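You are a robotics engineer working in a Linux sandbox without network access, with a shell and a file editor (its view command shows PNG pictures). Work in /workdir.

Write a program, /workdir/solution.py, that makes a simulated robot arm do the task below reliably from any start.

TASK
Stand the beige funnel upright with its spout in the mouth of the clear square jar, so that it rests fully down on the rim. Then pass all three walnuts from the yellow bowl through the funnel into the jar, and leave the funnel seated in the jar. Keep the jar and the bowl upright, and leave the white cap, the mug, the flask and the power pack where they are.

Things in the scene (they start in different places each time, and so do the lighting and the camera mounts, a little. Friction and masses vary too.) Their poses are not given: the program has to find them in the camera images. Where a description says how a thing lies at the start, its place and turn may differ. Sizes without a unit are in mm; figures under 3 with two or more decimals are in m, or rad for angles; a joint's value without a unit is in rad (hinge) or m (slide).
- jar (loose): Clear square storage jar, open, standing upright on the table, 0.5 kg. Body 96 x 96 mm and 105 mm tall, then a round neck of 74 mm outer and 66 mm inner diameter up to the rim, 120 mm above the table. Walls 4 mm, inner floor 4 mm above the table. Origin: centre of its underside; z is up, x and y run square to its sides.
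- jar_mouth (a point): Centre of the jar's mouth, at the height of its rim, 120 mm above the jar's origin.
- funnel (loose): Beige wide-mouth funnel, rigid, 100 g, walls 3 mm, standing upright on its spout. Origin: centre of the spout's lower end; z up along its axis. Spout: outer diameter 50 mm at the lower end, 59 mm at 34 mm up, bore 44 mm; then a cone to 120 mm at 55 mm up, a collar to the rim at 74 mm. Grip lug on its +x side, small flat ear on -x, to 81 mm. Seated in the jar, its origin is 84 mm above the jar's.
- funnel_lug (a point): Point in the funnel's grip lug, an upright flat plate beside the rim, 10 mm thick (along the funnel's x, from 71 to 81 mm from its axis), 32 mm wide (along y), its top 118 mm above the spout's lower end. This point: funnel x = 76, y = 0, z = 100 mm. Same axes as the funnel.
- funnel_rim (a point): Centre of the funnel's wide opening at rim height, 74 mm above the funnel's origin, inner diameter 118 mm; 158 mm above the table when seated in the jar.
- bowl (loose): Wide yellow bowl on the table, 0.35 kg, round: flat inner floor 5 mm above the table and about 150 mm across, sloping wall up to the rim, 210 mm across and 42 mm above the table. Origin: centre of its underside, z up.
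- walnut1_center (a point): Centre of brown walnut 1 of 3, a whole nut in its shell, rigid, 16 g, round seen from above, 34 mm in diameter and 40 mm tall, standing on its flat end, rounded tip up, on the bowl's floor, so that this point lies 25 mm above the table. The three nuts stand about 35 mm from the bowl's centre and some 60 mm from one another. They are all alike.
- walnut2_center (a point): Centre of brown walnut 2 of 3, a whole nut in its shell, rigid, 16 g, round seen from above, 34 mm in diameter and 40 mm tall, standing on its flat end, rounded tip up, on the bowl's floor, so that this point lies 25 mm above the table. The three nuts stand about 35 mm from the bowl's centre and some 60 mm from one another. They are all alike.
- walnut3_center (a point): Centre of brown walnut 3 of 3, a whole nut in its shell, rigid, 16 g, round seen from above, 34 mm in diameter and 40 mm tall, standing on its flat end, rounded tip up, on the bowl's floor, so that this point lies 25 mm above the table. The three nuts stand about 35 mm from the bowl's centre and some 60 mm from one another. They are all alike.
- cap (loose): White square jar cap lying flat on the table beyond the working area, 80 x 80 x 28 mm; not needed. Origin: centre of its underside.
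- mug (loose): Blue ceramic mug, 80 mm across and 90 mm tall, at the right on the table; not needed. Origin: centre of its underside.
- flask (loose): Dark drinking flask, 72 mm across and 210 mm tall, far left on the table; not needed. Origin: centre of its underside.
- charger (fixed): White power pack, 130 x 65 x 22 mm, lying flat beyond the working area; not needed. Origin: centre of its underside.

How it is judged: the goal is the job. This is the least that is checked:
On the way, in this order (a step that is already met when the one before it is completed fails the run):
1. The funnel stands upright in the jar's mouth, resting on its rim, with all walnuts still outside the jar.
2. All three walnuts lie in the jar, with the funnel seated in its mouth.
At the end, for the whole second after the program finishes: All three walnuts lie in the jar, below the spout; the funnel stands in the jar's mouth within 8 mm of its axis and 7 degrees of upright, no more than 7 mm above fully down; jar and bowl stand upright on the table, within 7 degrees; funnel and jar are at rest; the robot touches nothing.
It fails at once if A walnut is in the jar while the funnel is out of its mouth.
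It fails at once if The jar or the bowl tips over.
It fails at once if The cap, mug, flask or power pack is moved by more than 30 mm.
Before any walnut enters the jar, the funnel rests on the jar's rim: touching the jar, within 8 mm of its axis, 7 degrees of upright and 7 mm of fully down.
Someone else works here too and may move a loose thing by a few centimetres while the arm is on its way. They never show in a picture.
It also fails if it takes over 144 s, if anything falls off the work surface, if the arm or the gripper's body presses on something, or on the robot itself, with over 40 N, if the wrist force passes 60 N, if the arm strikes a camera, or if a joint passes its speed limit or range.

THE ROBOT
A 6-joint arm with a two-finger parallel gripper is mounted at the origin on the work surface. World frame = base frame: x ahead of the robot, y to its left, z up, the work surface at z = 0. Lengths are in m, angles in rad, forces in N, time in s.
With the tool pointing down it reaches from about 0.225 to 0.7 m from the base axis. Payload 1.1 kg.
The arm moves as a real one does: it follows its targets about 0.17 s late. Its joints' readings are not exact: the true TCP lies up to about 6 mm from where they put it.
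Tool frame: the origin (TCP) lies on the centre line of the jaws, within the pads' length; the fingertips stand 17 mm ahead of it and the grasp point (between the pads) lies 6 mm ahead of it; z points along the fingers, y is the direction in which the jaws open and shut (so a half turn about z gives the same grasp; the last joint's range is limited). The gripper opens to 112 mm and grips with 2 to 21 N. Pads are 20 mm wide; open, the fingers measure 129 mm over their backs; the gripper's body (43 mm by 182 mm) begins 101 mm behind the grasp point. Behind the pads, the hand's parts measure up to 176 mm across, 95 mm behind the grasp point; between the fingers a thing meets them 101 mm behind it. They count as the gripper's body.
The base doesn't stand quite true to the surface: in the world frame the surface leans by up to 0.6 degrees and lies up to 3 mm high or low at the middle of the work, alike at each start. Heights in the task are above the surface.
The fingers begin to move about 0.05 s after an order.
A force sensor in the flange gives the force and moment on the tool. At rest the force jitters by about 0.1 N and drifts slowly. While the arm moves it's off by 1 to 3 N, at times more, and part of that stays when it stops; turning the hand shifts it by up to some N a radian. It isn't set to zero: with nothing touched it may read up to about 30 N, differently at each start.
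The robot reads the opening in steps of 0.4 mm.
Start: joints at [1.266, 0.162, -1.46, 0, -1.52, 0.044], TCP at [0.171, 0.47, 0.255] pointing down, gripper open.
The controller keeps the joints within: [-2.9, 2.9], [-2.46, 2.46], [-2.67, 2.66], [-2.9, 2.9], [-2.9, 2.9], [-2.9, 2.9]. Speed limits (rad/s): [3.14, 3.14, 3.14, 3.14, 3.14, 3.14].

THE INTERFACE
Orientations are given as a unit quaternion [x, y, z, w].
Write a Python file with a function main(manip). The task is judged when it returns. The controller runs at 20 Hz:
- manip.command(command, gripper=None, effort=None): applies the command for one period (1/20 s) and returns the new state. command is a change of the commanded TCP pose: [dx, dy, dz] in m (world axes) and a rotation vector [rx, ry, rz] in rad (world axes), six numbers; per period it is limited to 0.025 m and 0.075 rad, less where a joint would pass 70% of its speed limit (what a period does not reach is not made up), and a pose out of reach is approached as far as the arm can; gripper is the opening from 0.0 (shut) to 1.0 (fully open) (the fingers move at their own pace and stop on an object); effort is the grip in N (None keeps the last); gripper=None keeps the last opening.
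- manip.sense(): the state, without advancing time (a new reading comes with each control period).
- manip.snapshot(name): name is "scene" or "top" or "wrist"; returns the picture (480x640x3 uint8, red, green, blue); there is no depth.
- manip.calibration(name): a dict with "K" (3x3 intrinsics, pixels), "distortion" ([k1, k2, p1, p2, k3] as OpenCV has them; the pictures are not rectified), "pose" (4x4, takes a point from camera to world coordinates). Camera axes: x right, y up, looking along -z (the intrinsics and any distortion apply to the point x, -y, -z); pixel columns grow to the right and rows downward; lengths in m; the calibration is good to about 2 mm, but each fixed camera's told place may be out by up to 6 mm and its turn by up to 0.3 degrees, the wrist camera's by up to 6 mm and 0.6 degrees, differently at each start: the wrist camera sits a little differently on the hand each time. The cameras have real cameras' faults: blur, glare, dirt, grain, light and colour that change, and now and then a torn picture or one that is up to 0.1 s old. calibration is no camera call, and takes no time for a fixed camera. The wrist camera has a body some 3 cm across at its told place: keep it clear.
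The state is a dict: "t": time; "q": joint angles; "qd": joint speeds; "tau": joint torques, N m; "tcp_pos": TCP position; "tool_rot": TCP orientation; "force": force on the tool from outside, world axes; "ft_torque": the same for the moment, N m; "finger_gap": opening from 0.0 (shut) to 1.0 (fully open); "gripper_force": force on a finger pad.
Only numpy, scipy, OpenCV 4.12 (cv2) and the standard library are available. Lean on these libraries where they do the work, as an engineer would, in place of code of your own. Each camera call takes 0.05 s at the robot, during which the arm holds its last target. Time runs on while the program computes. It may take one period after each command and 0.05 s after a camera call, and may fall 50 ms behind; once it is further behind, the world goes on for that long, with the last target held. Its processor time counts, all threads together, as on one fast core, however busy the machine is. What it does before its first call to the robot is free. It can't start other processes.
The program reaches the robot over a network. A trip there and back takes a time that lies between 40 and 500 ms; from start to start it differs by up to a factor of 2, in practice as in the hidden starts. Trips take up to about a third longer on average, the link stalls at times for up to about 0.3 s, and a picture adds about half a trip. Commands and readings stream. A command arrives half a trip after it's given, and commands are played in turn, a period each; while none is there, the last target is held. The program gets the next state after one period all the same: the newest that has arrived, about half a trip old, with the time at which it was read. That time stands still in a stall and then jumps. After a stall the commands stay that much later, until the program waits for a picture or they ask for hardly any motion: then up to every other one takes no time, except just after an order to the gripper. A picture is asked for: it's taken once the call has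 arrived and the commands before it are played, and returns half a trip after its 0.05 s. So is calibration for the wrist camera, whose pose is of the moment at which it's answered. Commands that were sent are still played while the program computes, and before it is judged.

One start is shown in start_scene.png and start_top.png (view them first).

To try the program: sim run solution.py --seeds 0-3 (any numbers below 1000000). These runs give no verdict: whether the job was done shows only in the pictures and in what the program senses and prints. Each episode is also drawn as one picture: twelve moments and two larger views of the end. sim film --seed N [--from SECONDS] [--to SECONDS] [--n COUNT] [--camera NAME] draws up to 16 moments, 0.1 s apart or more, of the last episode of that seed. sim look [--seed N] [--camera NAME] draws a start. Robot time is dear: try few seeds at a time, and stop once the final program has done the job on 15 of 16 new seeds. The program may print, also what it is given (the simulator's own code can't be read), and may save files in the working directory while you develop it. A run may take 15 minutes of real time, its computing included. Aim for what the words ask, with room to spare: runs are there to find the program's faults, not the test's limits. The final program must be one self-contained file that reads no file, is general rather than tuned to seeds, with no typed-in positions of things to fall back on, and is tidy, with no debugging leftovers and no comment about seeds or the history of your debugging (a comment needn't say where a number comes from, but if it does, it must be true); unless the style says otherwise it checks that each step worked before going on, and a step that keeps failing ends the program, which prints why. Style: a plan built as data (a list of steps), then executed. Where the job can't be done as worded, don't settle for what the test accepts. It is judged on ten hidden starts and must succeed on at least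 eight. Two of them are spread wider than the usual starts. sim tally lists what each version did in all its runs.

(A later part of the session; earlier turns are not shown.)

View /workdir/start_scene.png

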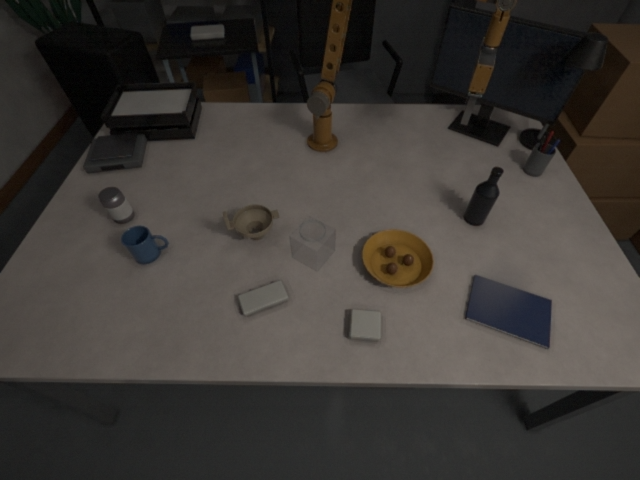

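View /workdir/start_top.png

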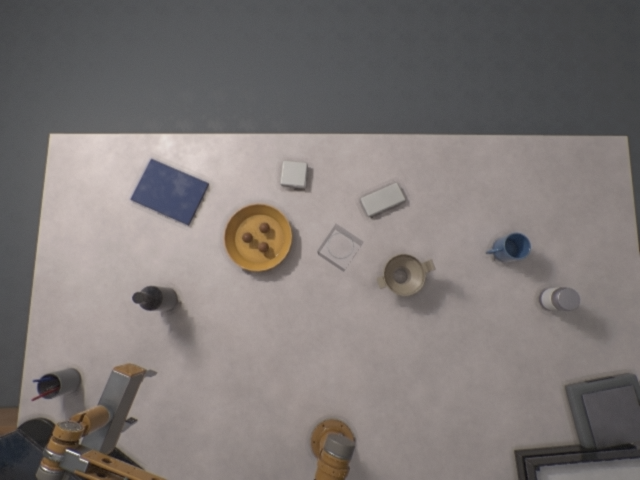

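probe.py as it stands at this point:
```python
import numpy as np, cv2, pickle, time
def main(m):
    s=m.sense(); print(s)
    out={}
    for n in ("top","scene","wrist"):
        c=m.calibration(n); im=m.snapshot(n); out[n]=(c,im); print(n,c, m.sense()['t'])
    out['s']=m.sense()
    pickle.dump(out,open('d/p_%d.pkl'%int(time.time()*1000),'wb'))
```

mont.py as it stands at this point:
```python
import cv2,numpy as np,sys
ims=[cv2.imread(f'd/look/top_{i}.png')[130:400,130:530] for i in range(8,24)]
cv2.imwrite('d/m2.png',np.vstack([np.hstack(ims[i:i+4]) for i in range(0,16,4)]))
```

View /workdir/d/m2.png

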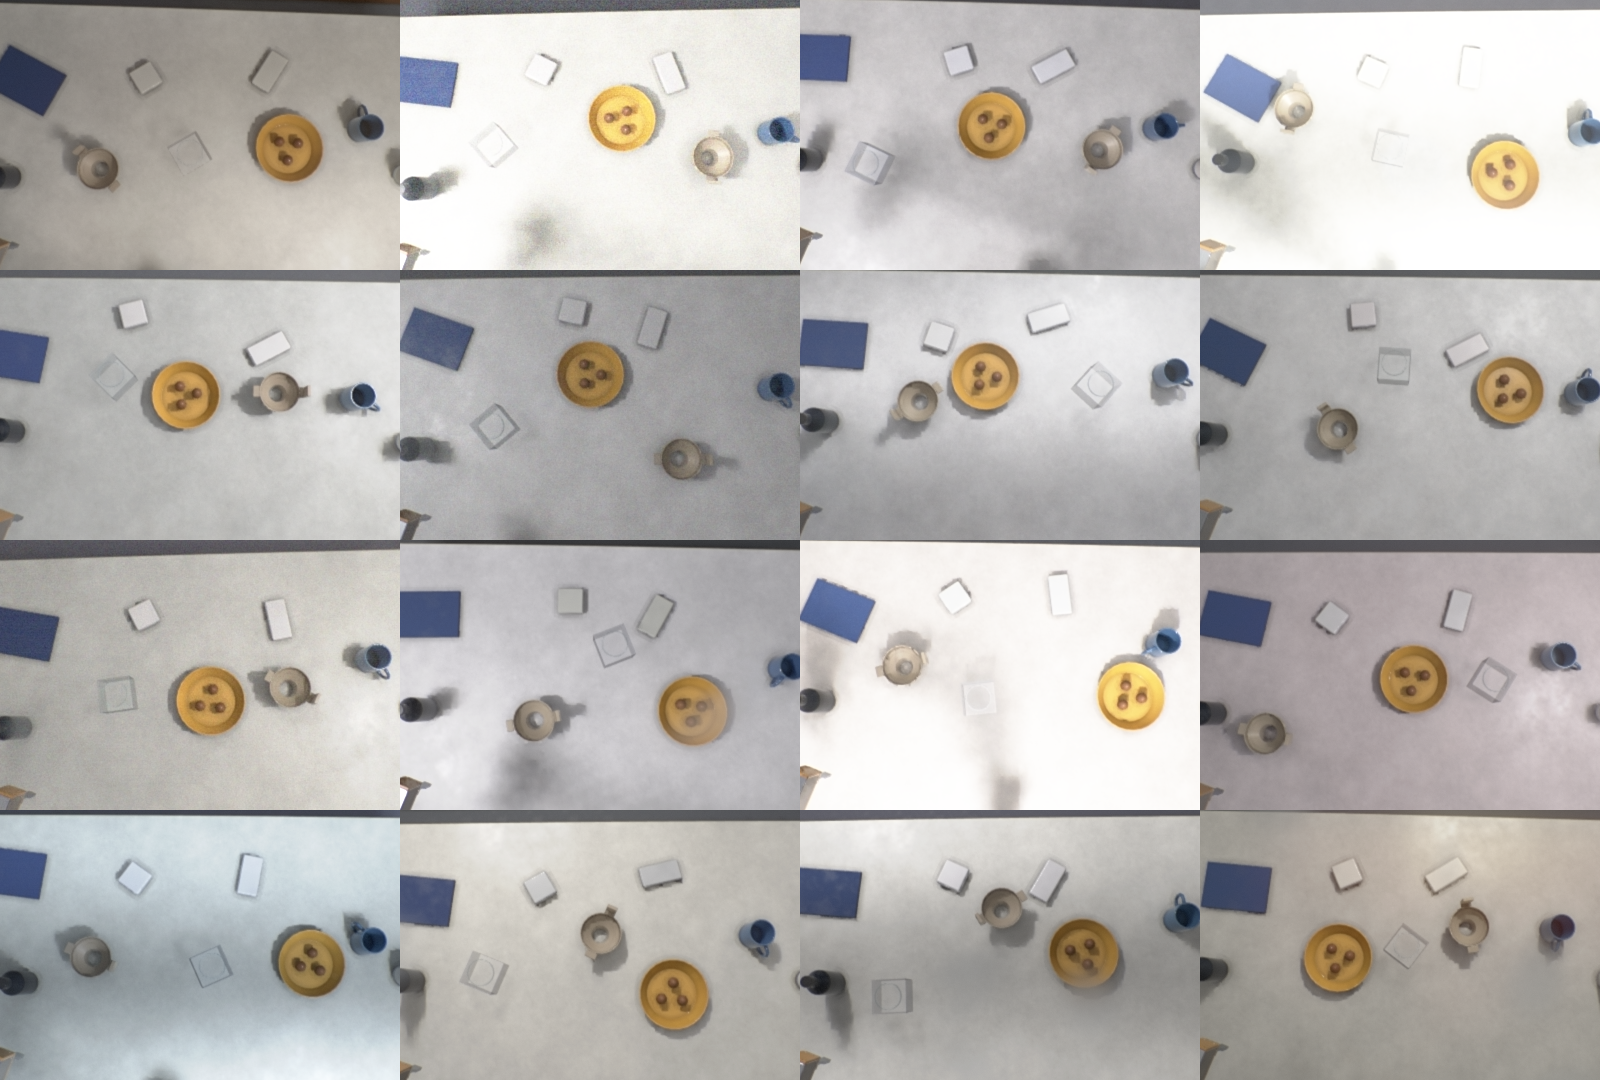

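```bash
cd /workdir; rm d/p_*; cat > probe.py <<'E'
import numpy as np, cv2, pickle, time
def main(m):
    out={}
    for n in ("top","scene","wrist"):
        c=m.calibration(n); im=m.snapshot(n); out[n]=(c,im)
    out['s']=m.sense()
    pickle.dump(out,open('d/p_tmp.pkl','wb'))
E
for s in 0 3 6 7 8 9 11 12 13 18 22; do sim run probe.py --seeds $s | head -1; mv d/p_tmp.pkl d/p_$s.pkl; done
cat > mont.py <<'E'
import cv2,numpy as np,pickle
from scipy.spatial.transform import Rotation as R
np.set_printoptions(precision=4,suppress=True)
S=[0,3,6,7,8,9,11,12,13,18,22,22]
O=[pickle.load(open(f'd/p_{s}.pkl','rb')) for s in S]
ims=[o['scene'][1][130:370,120:520,::-1] for o in O]
cv2.imwrite('d/m2.png',np.vstack([np.hstack(ims[i:i+4]) for i in range(0,12,4)]))
ims=[cv2.resize(o['wrist'][1][...,::-1],None,fx=.625,fy=.625,interpolation=cv2.INTER_AREA) for o in O]
cv2.imwrite('d/m.png',np.vstack([np.hstack(ims[i:i+4]) for i in range(0,12,4)]))
for o in O:
    T=np.eye(4);T[:3,:3]=R.from_quat(o['s']['tool_rot']).as_matrix();T[:3,3]=o['s']['tcp_pos']
    X=np.linalg.inv(T)@o['wrist'][0]['pose'];print(X[:3,3],R.from_matrix(X[:3,:3]).as_euler('xyz',degrees=True),o['wrist'][0]['K'][[0,0,1],[0,2,2]],o['s']['tcp_pos'],o['s']['q'])
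print(X)
E
python3 mont.py
```

View /workdir/d/m2.png

View /workdir/d/m.png

```text
seed 0: ran (4.05 s)
seed 3: ran (3.35 s)
seed 6: ran (4.18 s)
seed 7: ran (4.01 s)
seed 8: ran (4.23 s)
seed 9: ran (3.6 s)
seed 11: ran (3.53 s)
seed 12: ran (3.43 s)
seed 13: ran (4.38 s)
seed 18: ran (4.38 s)
seed 22: ran (4.08 s)
[ 0.0691 -0.0037 -0.1557] [166.2715  -0.0098  90.0145] [487.3 311.8 209.8] [0.1708 0.4685 0.2525] [ 1.2635  0.1615 -1.4665  0.0029 -1.5175  0.0437]
[ 0.0691 -0.0038 -0.1557] [166.2719  -0.01    90.0141] [487.3 311.8 209.8] [0.1708 0.4685 0.2525] [ 1.2635  0.1615 -1.4665  0.0029 -1.5175  0.0437]
[ 0.0691 -0.0038 -0.1557] [166.2718  -0.0104  90.0145] [487.3 311.8 209.8] [0.1708 0.4685 0.2525] [ 1.2634  0.1615 -1.4665  0.0029 -1.5175  0.0437]
[ 0.0691 -0.0038 -0.1557] [166.2724  -0.0103  90.0147] [487.3 311.8 209.8] [0.1708 0.4685 0.2525] [ 1.2635  0.1615 -1.4665  0.0029 -1.5175  0.0437]
[ 0.0691 -0.0038 -0.1557] [166.2723  -0.0097  90.015 ] [487.3 311.8 209.8] [0.1708 0.4685 0.2525] [ 1.2635  0.1615 -1.4665  0.0029 -1.5175  0.0437]
[ 0.0691 -0.0038 -0.1557] [166.2721  -0.0101  90.0145] [487.3 311.8 209.8] [0.1708 0.4685 0.2525] [ 1.2635  0.1615 -1.4665  0.0029 -1.5175  0.0437]
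[ 0.0691 -0.0038 -0.1557] [166.2725  -0.0103  90.0146] [487.3 311.8 209.8] [0.1708 0.4685 0.2525] [ 1.2635  0.1615 -1.4665  0.0029 -1.5175  0.0437]
[ 0.0691 -0.0038 -0.1557] [166.2725  -0.0101  90.0144] [487.3 311.8 209.8] [0.1708 0.4685 0.2525] [ 1.2635  0.1615 -1.4665  0.0029 -1.5175  0.0437]
[ 0.0691 -0.0038 -0.1557] [166.2716  -0.0101  90.0143] [487.3 311.8 209.8] [0.1708 0.4685 0.2525] [ 1.2635  0.1615 -1.4665  0.0029 -1.5175  0.0437]
[ 0.0691 -0.0038 -0.1557] [166.2717  -0.0103  90.0153] [487.3 311.8 209.8] [0.1708 0.4685 0.2525] [ 1.2635  0.1615 -1.4665  0.0029 -1.5175  0.0437]
[ 0.0691 -0.0037 -0.1557] [166.2721  -0.0096  90.0147] [487.3 311.8 209.8] [0.1708 0.4685 0.2525] [ 1.2635  0.1615 -1.4665  0.0029 -1.5175  0.0437]
[ 0.0691 -0.0037 -0.1557] [166.2721  -0.0096  90.0147] [487.3 311.8 209.8] [0.1708 0.4685 0.2525] [ 1.2635  0.1615 -1.4665  0.0029 -1.5175  0.0437]
[[-0.0003  0.9714  0.2373  0.0691]
 [ 1.      0.0002  0.0002 -0.0037]
 [ 0.0002  0.2373 -0.9714 -0.1557]
 [ 0.      0.      0.      1.    ]]
```

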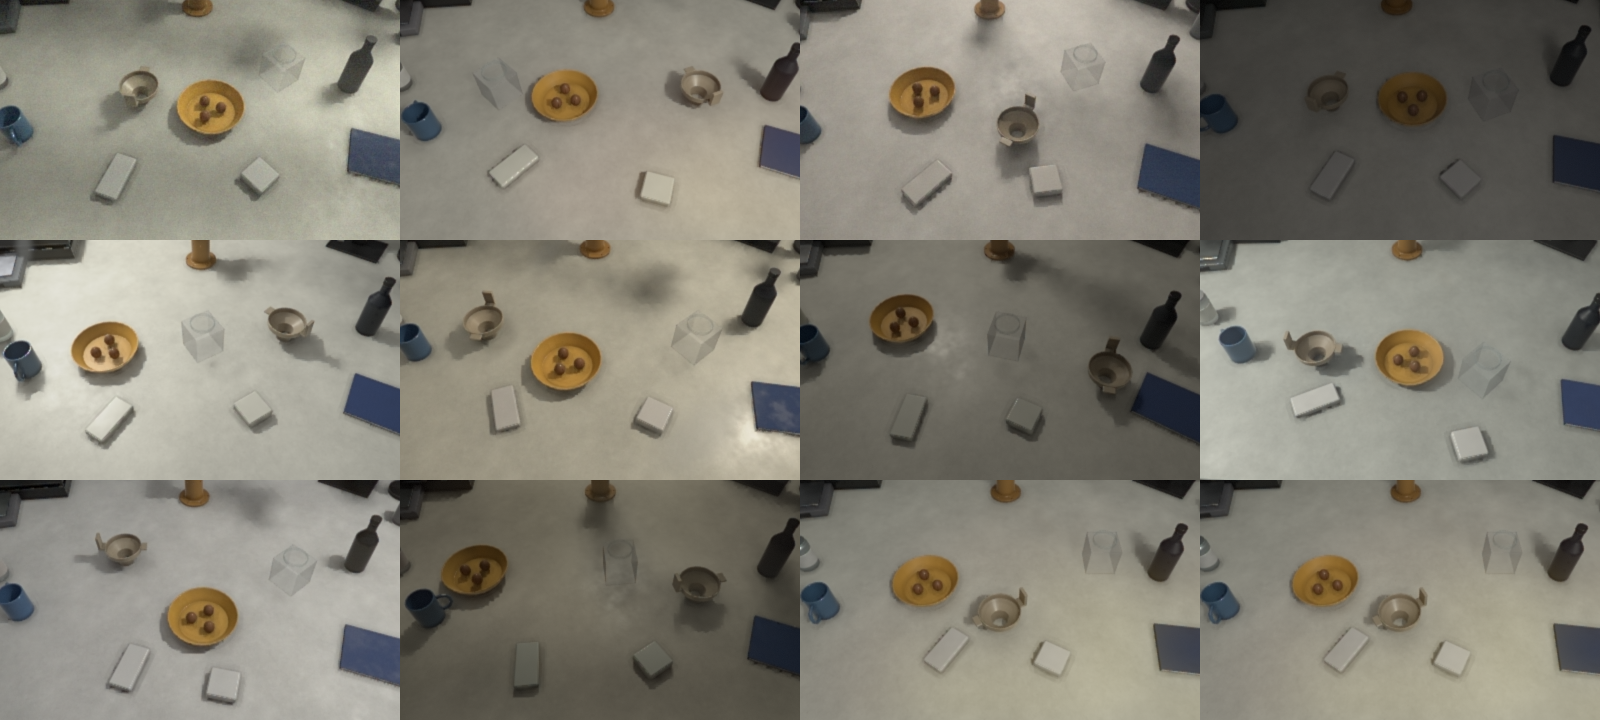

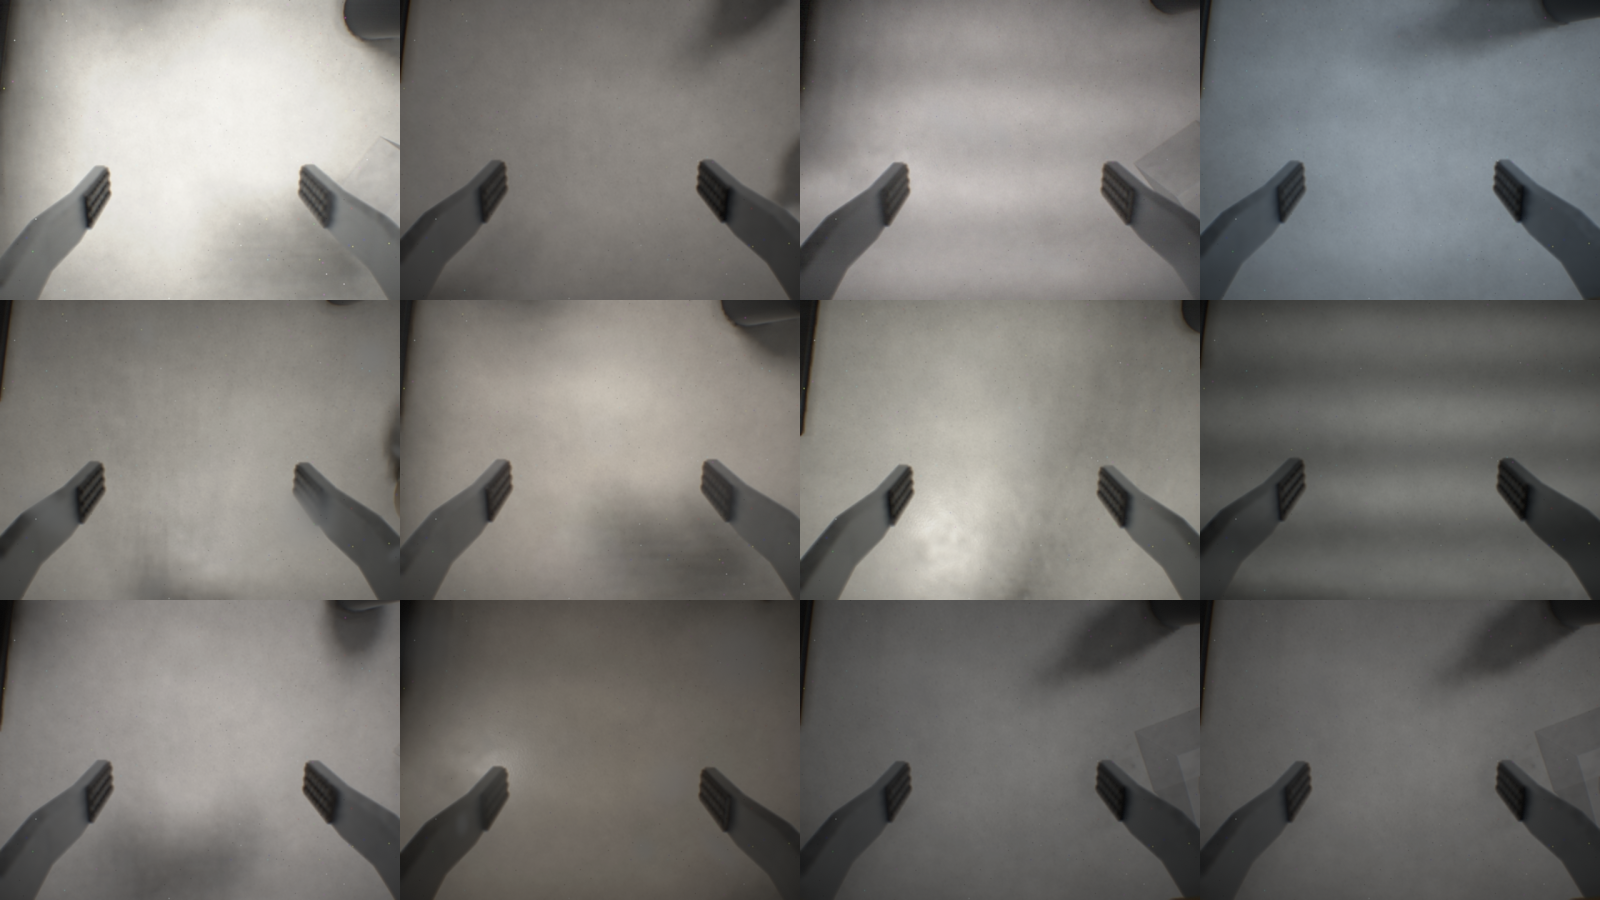

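```bash
cd /workdir; cat > fz.py <<'E'
import cv2,numpy as np,pickle
from scipy.spatial.transform import Rotation as R
S=[0,3,9,12]
rows=[]
for s in S:
    o=pickle.load(open(f'd/p_{s}.pkl','rb'))
    T=np.eye(4);T[:3,:3]=R.from_quat(o['s']['tool_rot']).as_matrix();T[:3,3]=o['s']['tcp_pos']
    c,im=o['wrist'];X=np.linalg.inv(T)@c['pose']
    P=np.array([[x,y,z] for x in(-.01,0,.01) for y in(-.056,.056) for z in(.017,.006,-.005)])
    q=(P-X[:3,3])@X[:3,:3]*[1,-1,-1]
    uv=cv2.projectPoints(q,np.zeros(3),np.zeros(3),c['K'],c['distortion'])[0][:,0]
    im=cv2.normalize(im[230:480,:,::-1],None,0,255,cv2.NORM_MINMAX)
    im=np.ascontiguousarray(cv2.resize(im,None,fx=3,fy=3,interpolation=cv2.INTER_CUBIC))
    for u,v in uv: cv2.circle(im,(int(u*3+1),int((v-230)*3+1)),3,(0,0,255),-1)
    rows.append(np.hstack([im[:,:600],im[:,-600:]]))
cv2.imwrite('d/m.png',np.vstack([rows[0],rows[3]]))
E
python3 fz.py
```

View /workdir/d/m.png

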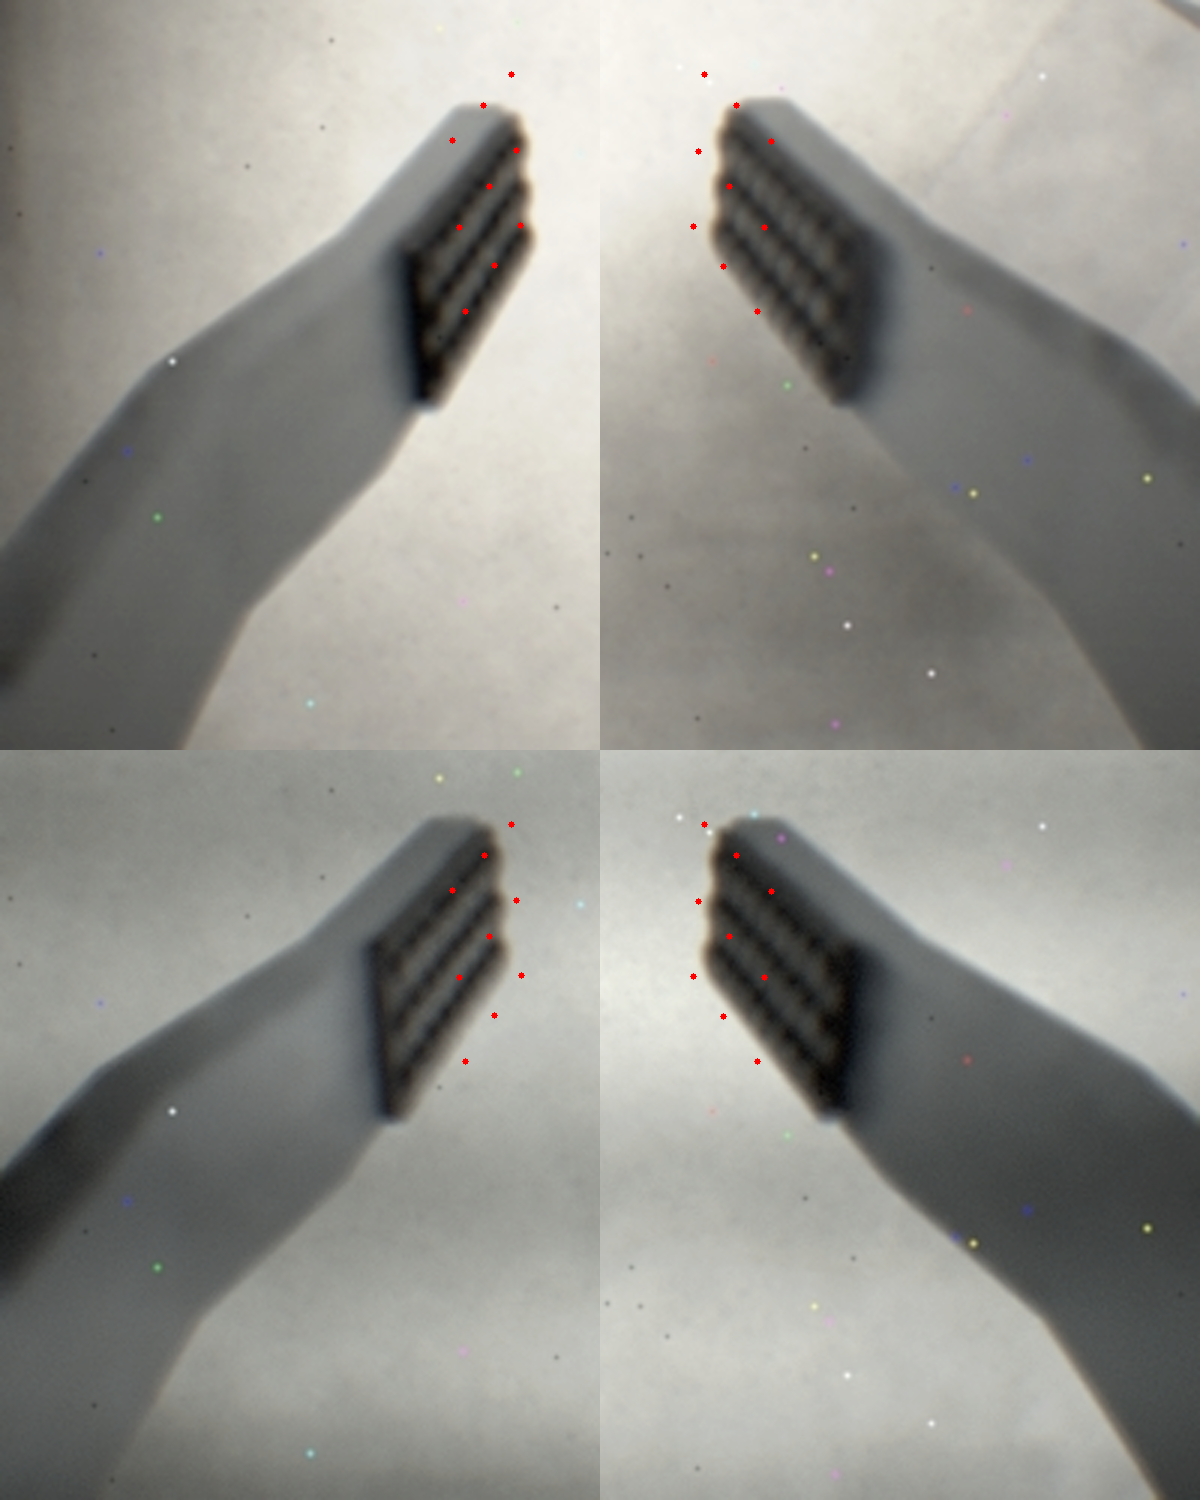

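```bash
cd /workdir; cat > vis.py <<'E'
import cv2
import numpy as np
from scipy.spatial.transform import Rotation

cv2.setNumThreads(1)


def rot_z(angle):
    return Rotation.from_euler("z", angle).as_matrix()


def circle(radius, z, count):
    a = (np.arange(count) + 0.5) * 2 * np.pi / count
    c, s = np.cos(a), np.sin(a)
    return np.c_[radius * c, radius * s, 0 * a + z, -s, c, 0 * a]


def polyline(corners_mm, step=0.008):
    corners = np.array(corners_mm, float) / 1000
    parts = []
    for a, b in zip(corners[:-1], corners[1:]):
        length = np.linalg.norm(b - a)
        n = max(1, round(length / step))
        share = (np.arange(n)[:, None] + 0.5) / n
        parts.append(np.c_[a + share * (b - a), np.tile((b - a) / length, (n, 1))])
    return np.vstack(parts)


def square(half, z, step):
    return polyline([(half, half, z), (-half, half, z), (-half, -half, z), (half, -half, z), (half, half, z)], step)


def placed(edges, rotation, position):
    return np.c_[edges[:, :3] @ rotation.T + position, edges[:, 3:] @ rotation.T]


JAR = np.vstack([square(48, 0, 0.012), square(48, 105, 0.012), circle(0.035, 0.120, 24)]
                + [polyline([(x, y, 0), (x, y, 105)], 0.021) for x in (-48, 48) for y in (-48, 48)])
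FUNNEL_RIM = circle(0.0605, 0.074, 48)
LUG = polyline([(76, -16, 74), (76, -16, 118), (76, 16, 118), (76, 16, 74)], 0.008)
BOWL = circle(0.105, 0.042, 64)


class View:
    def __init__(self, image, calibration, pose=None):
        self.image = image
        self.K = np.array(calibration["K"], float)
        self.distortion = np.array(calibration["distortion"], float)
        self.pose = np.array(calibration["pose"] if pose is None else pose, float)
        self.log = np.log(image.astype(np.float32) + 12)

    def project(self, points):
        local = (points - self.pose[:3, 3]) @ self.pose[:3, :3]
        x, y = local[..., 0] / -local[..., 2], local[..., 1] / local[..., 2]
        k1, k2, p1, p2, k3 = self.distortion
        r2 = np.minimum(x * x + y * y, 0.9)
        radial = 1 + r2 * (k1 + r2 * (k2 + r2 * k3))
        u = x * radial + 2 * p1 * x * y + p2 * (r2 + 2 * x * x)
        v = y * radial + 2 * p2 * x * y + p1 * (r2 + 2 * y * y)
        return np.stack([self.K[0, 0] * u + self.K[0, 2], self.K[1, 1] * v + self.K[1, 2]], -1)


class Grid:
    def __init__(self, low, high, cell):
        self.cell = cell
        self.x, self.y = np.meshgrid(np.arange(low[0], high[0], cell), np.arange(low[1], high[1], cell), indexing="ij")
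        self.fields = {}

    def field(self, view, z):
        key = (id(view), round(z, 3))
        if key not in self.fields:
            uv = view.project(np.dstack([self.x, self.y, np.full_like(self.x, z)])).astype(np.float32)
            flat = cv2.remap(view.log, uv, None, cv2.INTER_LINEAR, borderMode=cv2.BORDER_REPLICATE)
            flat = cv2.GaussianBlur(flat, (0, 0), 0.7)
            gx, gy = cv2.Sobel(flat, cv2.CV_32F, 0, 1), cv2.Sobel(flat, cv2.CV_32F, 1, 0)
            add = np.ones(3, np.float32)
            xx, yy, xy = (gx * gx) @ add, (gy * gy) @ add, (gx * gy) @ add
            norm = xx + yy + 4 * np.median((xx + yy)[::3, ::3]) + 1e-3
            c, s = (yy - xx) / norm, -2 * xy / norm
            away = np.arctan2(self.y - view.pose[1, 3], self.x - view.pose[0, 3]).astype(np.float32)
            self.fields[key] = c, s, c * np.cos(2 * away) + s * np.sin(2 * away)
        return self.fields[key]

    def score(self, view, edges, margin):
        nx, ny = self.x.shape
        total = np.zeros((nx - 2 * margin, ny - 2 * margin), np.float32)
        for x, y, z, tx, ty, tz in edges.tolist():
            i, j = margin + round(x / self.cell), margin + round(y / self.cell)
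            window = np.s_[i:i + nx - 2 * margin, j:j + ny - 2 * margin]
            c, s, upright = self.field(view, z)
            total += upright[window] if abs(tz) > 0.7 else (tx * tx - ty * ty) * c[window] + 2 * tx * ty * s[window]
        return total / len(edges)


def search(views, edges, low, high, cell, yaws=(0.0,), floor=0.0, slack=1, avoid=(), dbg=None):
    margin = int(np.hypot(edges[:, 0], edges[:, 1]).max() / cell) + 2
    grid = Grid(np.subtract(low, margin * cell), np.add(high, margin * cell), cell)
    x, y = grid.x[margin:-margin, margin:-margin], grid.y[margin:-margin, margin:-margin]
    kernel = np.ones((slack, slack), np.uint8)
    scores = np.array([np.mean([cv2.dilate(grid.score(v, placed(edges, rot_z(yaw), (0, 0, floor)), margin), kernel)
                                for v in views], 0) for yaw in yaws])
    for centre, radius in avoid:
        scores[:, np.hypot(x - centre[0], y - centre[1]) < radius] = -1
    k, i, j = np.unravel_index(scores.argmax(), scores.shape)
    if dbg is not None:
        dbg.append(scores[:, np.hypot(x - x[i,j], y - y[i,j]) > 0.04].max(initial=-1))
    return np.array([x[i, j], y[i, j], floor]), yaws[k], float(scores[k, i, j])
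E
cat > t1.py <<'E'
from vis import *
import pickle,time,glob
np.set_printoptions(precision=3,suppress=True)
def draw(im,v,e,col):
    for u in v.project(e[:,:3]): cv2.circle(im,(int(u[0]*2+1),int(u[1]*2+1)),1,col,-1)
T=[]
for s in [0,3,6,7,8,9,11,12,13,18,22]:
    o=pickle.load(open(f'd/p_{s}.pkl','rb'))
    V=[View(o[n][1],o[n][0]) for n in('top','scene')]
    t=time.process_time();d=[]
    lo,hi=(0.15,-0.55),(0.75,0.55)
    b=search(V,BOWL,lo,hi,.003,slack=3,dbg=d)
    f=search(V,FUNNEL_RIM,lo,hi,.003,slack=3,avoid=[(b[0],.14)],dbg=d)
    j=search(V,JAR,lo,hi,.003,np.radians(np.arange(0,90,7.5)),slack=3,avoid=[(b[0],.14),(f[0],.1)],dbg=d)
    l=search(V,np.vstack([FUNNEL_RIM[::2],LUG]),f[0][:2]-.012,f[0][:2]+.012,.002,np.radians(np.arange(0,360,5)),slack=1)
    print(s,'t%.2f'%(time.process_time()-t),*['%s %.0f %.2f|'%(a[0][:2],np.degrees(a[1]),a[2]) for a in(b,f,j,l)],np.array(d))
    ims=[]
    for v in V:
        im=cv2.resize(v.image[...,::-1],None,fx=2,fy=2)
        for e,a in((BOWL,b),(JAR,j),(np.vstack([FUNNEL_RIM[::2],LUG]),l)): draw(im,v,placed(e,rot_z(a[1]),a[0]),(0,0,255))
        for a in (j,l):
            u=(v.project(a[0]+[0,0,.06])*2).astype(int); ims.append(im[u[1]-80:u[1]+80,u[0]-80:u[0]+80])
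    T.append(np.vstack(ims))
cv2.imwrite('d/m.png',np.hstack(T))
E
OMP_NUM_THREADS=1 python3 t1.py
```

View /workdir/d/m.png

```text
0 t0.75 [0.525 0.056] 0 0.94| [ 0.474 -0.166] 0 0.78| [0.375 0.29 ] 38 0.42| [ 0.48  -0.166] 350 0.58| [0.616 0.391 0.289]
3 t0.76 [ 0.495 -0.1  ] 0 0.96| [0.486 0.32 ] 0 0.78| [ 0.462 -0.316] 45 0.50| [0.482 0.318] 25 0.54| [0.574 0.457 0.296]
6 t0.75 [ 0.459 -0.214] 0 0.94| [0.612 0.083] 0 0.80| [0.375 0.302] 22 0.54| [0.614 0.085] 150 0.60| [0.521 0.41  0.309]
7 t0.74 [0.504 0.05 ] 0 0.96| [ 0.492 -0.205] 0 0.84| [0.51  0.287] 22 0.60| [ 0.494 -0.203] 335 0.66| [0.481 0.477 0.29 ]
8 t0.73 [ 0.501 -0.292] 0 0.95| [0.423 0.278] 0 0.88| [0.477 0.014] 30 0.57| [0.425 0.284] 50 0.53| [0.633 0.452 0.332]
9 t0.74 [ 0.585 -0.067] 0 0.96| [ 0.459 -0.331] 0 0.78| [0.51  0.323] 38 0.52| [ 0.461 -0.333] 170 0.64| [0.619 0.396 0.305]
11 t0.75 [ 0.402 -0.304] 0 0.95| [0.609 0.335] 0 0.82| [0.486 0.041] 75 0.41| [0.609 0.339] 170 0.61| [0.523 0.413 0.294]
12 t0.75 [0.567 0.035] 0 0.96| [ 0.573 -0.241] 0 0.77| [0.615 0.251] 45 0.50| [ 0.571 -0.241] 265 0.58| [0.601 0.365 0.327]
13 t0.71 [0.621 0.035] 0 0.95| [ 0.36  -0.229] 0 0.79| [0.459 0.323] 38 0.61| [ 0.36  -0.233] 290 0.64| [0.53  0.399 0.261]
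18 t0.72 [ 0.459 -0.379] 0 0.94| [0.534 0.308] 0 0.79| [0.438 0.074] 7 0.55| [0.53  0.308] 295 0.51| [0.437 0.507 0.396]
22 t0.74 [ 0.498 -0.232] 0 0.96| [0.633 0.011] 0 0.86| [0.375 0.335] 0 0.60| [0.633 0.011] 110 0.60| [0.491 0.442 0.316]
```

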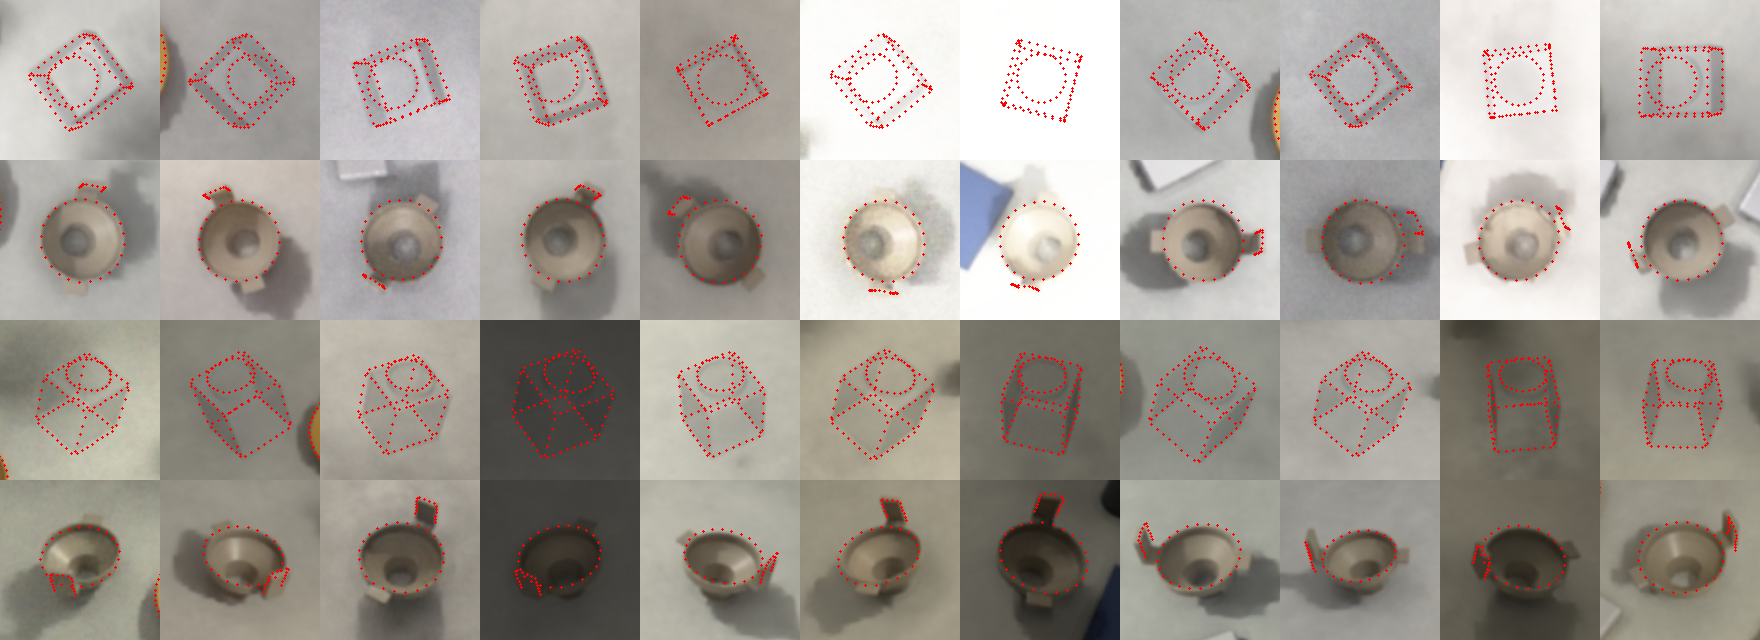

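```bash
cd /workdir; cat >> vis.py <<'E'


def trace(view, edges, reach):
    uv = view.project(edges[:, :3])
    along = view.project(edges[:, :3] + 1e-4 * edges[:, 3:]) - uv
    normal = along[:, ::-1] * (1, -1) / np.linalg.norm(along, axis=1, keepdims=True)
    offsets = np.arange(-reach - 2, reach + 2.1, 0.5)
    at = uv[:, None] + offsets[:, None] * normal[:, None]
    side = normal[:, None, ::-1] * (1, -1)
    strip = sum(cv2.remap(view.smooth, (at + k * side).astype(np.float32), None, cv2.INTER_LINEAR,
                          borderMode=cv2.BORDER_REPLICATE) for k in (-2, 0, 2)) / 3
    slope = np.linalg.norm(strip[:, 4:] - strip[:, :-4], axis=2)
    peak = (slope[:, 1:-1] >= slope[:, :-2]) & (slope[:, 1:-1] > slope[:, 2:])
    best = (peak * slope[:, 1:-1] * np.exp(-0.5 * (offsets[3:-3] / (0.6 * reach)) ** 2)).argmax(1) + 1
    a, b, c = (slope[np.arange(len(best)), best + k] for k in (-1, 0, 1))
    offset = offsets[best + 2] + 0.25 * np.clip((a - c) / np.minimum(a - 2 * b + c, -1e-9), -2, 2)
    inside = np.all((uv > 4) & (uv < np.array(view.image.shape[1::-1]) - 5), axis=1)
    weight = inside * peak.any(1) * b * b / (b * b + view.noise ** 2)
    return uv + offset[:, None] * normal, normal, weight


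def fit(view, model, spread, reaches):
    from scipy.optimize import least_squares
    spread = np.array(spread, float)
    p = np.zeros(len(spread))
    for reach in reaches:
        found, normal, weight = trace(view, model(p * spread), reach)
        def misses(p):
            return np.sum((view.project(model(p * spread)[:, :3]) - found) * normal, 1)
        def cost(p):
            m = misses(p)
            return np.r_[np.sqrt(weight) * m / (1 + (m / (0.3 * reach)) ** 2) ** 0.35, p]
        p = least_squares(cost, p, method="lm", max_nfev=40, xtol=1e-3, ftol=1e-3).x
    return p * spread, float(np.mean(weight * (np.abs(misses(p)) < 1.5)))
E
python3 - <<'E'
s=open('/workdir/vis.py').read()
s=s.replace("""+ 12)

    def project""","""+ 12)
        self.smooth = cv2.GaussianBlur(np.log(cv2.medianBlur(image, 3).astype(np.float32) + 12), (0, 0), 0.8)
        self.noise = 2 * np.median(np.linalg.norm(self.smooth[::4, 2::4] - self.smooth[::4, :-2:4], axis=2)) + 0.004

    def on_plane(self, pixels, z):
        xy = cv2.undistortPoints(np.array(pixels, float).reshape(-1, 1, 2), self.K, self.distortion)[:, 0]
        rays = np.c_[xy[:, 0], -xy[:, 1], -np.ones(len(xy))] @ self.pose[:3, :3].T
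        return self.pose[:3, 3] + rays * ((z - self.pose[2, 3]) / rays[:, 2])[:, None]

    def project""")
open('/workdir/vis.py','w').write(s)
E
cat > fz.py <<'E'
from vis import *
import pickle
from scipy.optimize import least_squares
np.set_printoptions(precision=2,suppress=True,linewidth=150)
S=[0,3,6,7,8,9,11,12,13,18,22]
V=[]
for s in S:
    o=pickle.load(open(f'd/p_{s}.pkl','rb'))
    T=np.eye(4);T[:3,:3]=Rotation.from_quat(o['s']['tool_rot']).as_matrix();T[:3,3]=o['s']['tcp_pos']
    c,im=o['wrist'];V.append(View(im,c,np.linalg.inv(T)@c['pose']))
v=V[7]
def bp(px,x):
    xy=cv2.undistortPoints(np.array(px,float).reshape(-1,1,2),v.K,v.distortion)[:,0]
    r=np.c_[xy[:,0],-xy[:,1],-np.ones(len(xy))]@v.pose[:3,:3].T
    o=v.pose[:3,3]+[-.0015,0.001,0]
    return (o+r*((x-o[0])/r[:,0])[:,None])*1000
L=lambda P:[(u/3,(w-750)/3+230) for u,w in P]
front=bp(L([(485,818),(430,818),(303,940),(100,1072),(10,1165)]),.01)
back=bp(L([(508,965),(403,1118),(380,1130),(347,1182),(203,1315),(130,1440)]),-.01)
print(front,back)
front[:,1]*=-1;back[:,1]*=-1
def finger(F,B,n=None):
    segs=[(F[i],F[i+1]) for i in range(4)]+[(B[0],B[1]),(B[2],B[3]),(B[3],B[4]),(B[4],B[5]),(np.array([9,B[0][1],B[0][2]]),B[0])]
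    N=[4,12,14,6,12,5,12,8,9]
    out=[]
    for (a,b),n in zip(segs,N):
        sh=(np.arange(n)[:,None]+1)/(n+1)
        out.append(np.c_[(a+sh*(b-a))/1000,np.tile((b-a)/np.linalg.norm(b-a),(n,1))])
    e=np.vstack(out);return np.vstack([e,e*[1,-1,1,1,-1,1]])
def moved(e,p,v):
    R=Rotation.from_rotvec(p[3:]).as_matrix();c=v.pose[:3,3]
    return placed(e,R,c-R@c+p[:3])
sp=np.array([.003]*3+[.005]*3)
for it in range(4):
    e=finger(front,back);P=[];obs=[]
    for v in V:
        p,q=fit(v,lambda p:moved(e,p,v),sp,(20,14,8,4,3));P.append(p);obs.append(trace(v,moved(e,p,v),3))
        if it==3:print(p[:3]*1000,np.degrees(p[3:]),'%.2f'%q,(moved(np.array([[0,0,.017,0,0,0]]),p,v)[0,:3]-[0,0,.017])*1000)
    F0,B0=front.copy(),back.copy()
    def un(x):
        F=F0.copy();B=B0.copy();F[:,1:]+=x[:10].reshape(5,2);B[:,1:]+=x[10:22].reshape(6,2);return F,B,x[22:].reshape(-1,6)*sp
    def cost(x):
        F,B,Q=un(x);e=finger(F,B)
        return np.concatenate([np.sum((v.project(moved(e,p,v)[:,:3])-o[0])*o[1],1)*np.sqrt(o[2]) for v,p,o in zip(V,Q,obs)]+[x[:22]*.1,x[22:],(Q/sp).sum(0)*5])
    r=least_squares(cost,np.r_[np.zeros(22),(np.array(P)/sp).ravel()],loss='soft_l1')
    front,back,Q=un(r.x);print(r.cost)
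print(front,back)
ims=[]
for v,p in list(zip(V,Q))[4::5]:
    im=cv2.resize(cv2.normalize(v.image[...,::-1],None,0,255,cv2.NORM_MINMAX),None,fx=2,fy=2)
    for u in v.project(moved(finger(front,back),p,v)[:,:3]):cv2.circle(im,(int(u[0]*2+1),int(u[1]*2+1)),1,(0,0,255),-1)
    ims.append(im[460:])
cv2.imwrite('d/m.png',np.vstack(ims))
E
OMP_NUM_THREADS=1 python3 fz.py
```

View /workdir/d/m.png

```text
[[ 10.   -57.23  14.57]
 [ 10.   -63.77  14.7 ]
 [ 10.   -63.65 -21.56]
 [ 10.   -68.83 -47.39]
 [ 10.   -67.96 -61.07]] [[-10.   -56.29  16.6 ]
 [-10.   -56.35 -19.73]
 [-10.   -57.8  -21.95]
 [-10.   -57.5  -31.05]
 [-10.   -61.72 -50.16]
 [-10.   -60.46 -64.56]]
133.14052588587447
185.38273800731247
206.84270127237863
[-1.71  2.87  0.33] [ 0.47 -0.11 -0.22] 0.89 [-2.03  1.72  0.22]
[ 1.88  0.96 -0.57] [ 0.27 -0.17 -0.05] 0.93 [ 1.37  0.2  -0.76]
[ 1.29  2.   -2.32] [ 0.09 -0.18 -0.19] 0.93 [ 0.75  1.95 -2.53]
[ 1.66 -1.65  0.67] [ 0.01 -0.29 -0.26] 0.97 [ 0.81 -1.37  0.32]
[-0.1  -1.89  0.55] [-0.2  -0.05  0.32] 0.94 [-0.29 -1.68  0.47]
[ 0.42  2.38 -0.26] [-0.08  0.36 -0.01] 0.93 [1.5  2.65 0.17]
[-3.28  1.03  3.86] [-0.39 -0.03  0.06] 0.93 [-3.38  2.13  3.79]
[ 3.14  0.67 -2.13] [ 0.27 -0.05  0.18] 0.90 [ 2.99 -0.36 -2.18]
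[ 0.33  2.75 -1.41] [-0.26  0.33  0.11] 0.94 [ 1.31  3.4  -1.04]
[-2.23  1.19 -2.1 ] [-0.07 -0.03  0.25] 0.91 [-2.35  1.11 -2.15]
[-1.3   0.78  3.38] [-0.01  0.23 -0.21] 0.96 [-0.59  1.06  3.66]
196.38475118913004
[[ 10.    56.67  11.58]
 [ 10.    62.88  13.48]
 [ 10.    62.96 -22.34]
 [ 10.    68.3  -47.35]
 [ 10.    67.48 -58.53]] [[-10.    55.84  13.26]
 [-10.    57.77 -37.94]
 [-10.    57.6  -23.11]
 [-10.    57.6  -30.68]
 [-10.    61.46 -50.47]
 [-10.    59.97 -66.58]]
```

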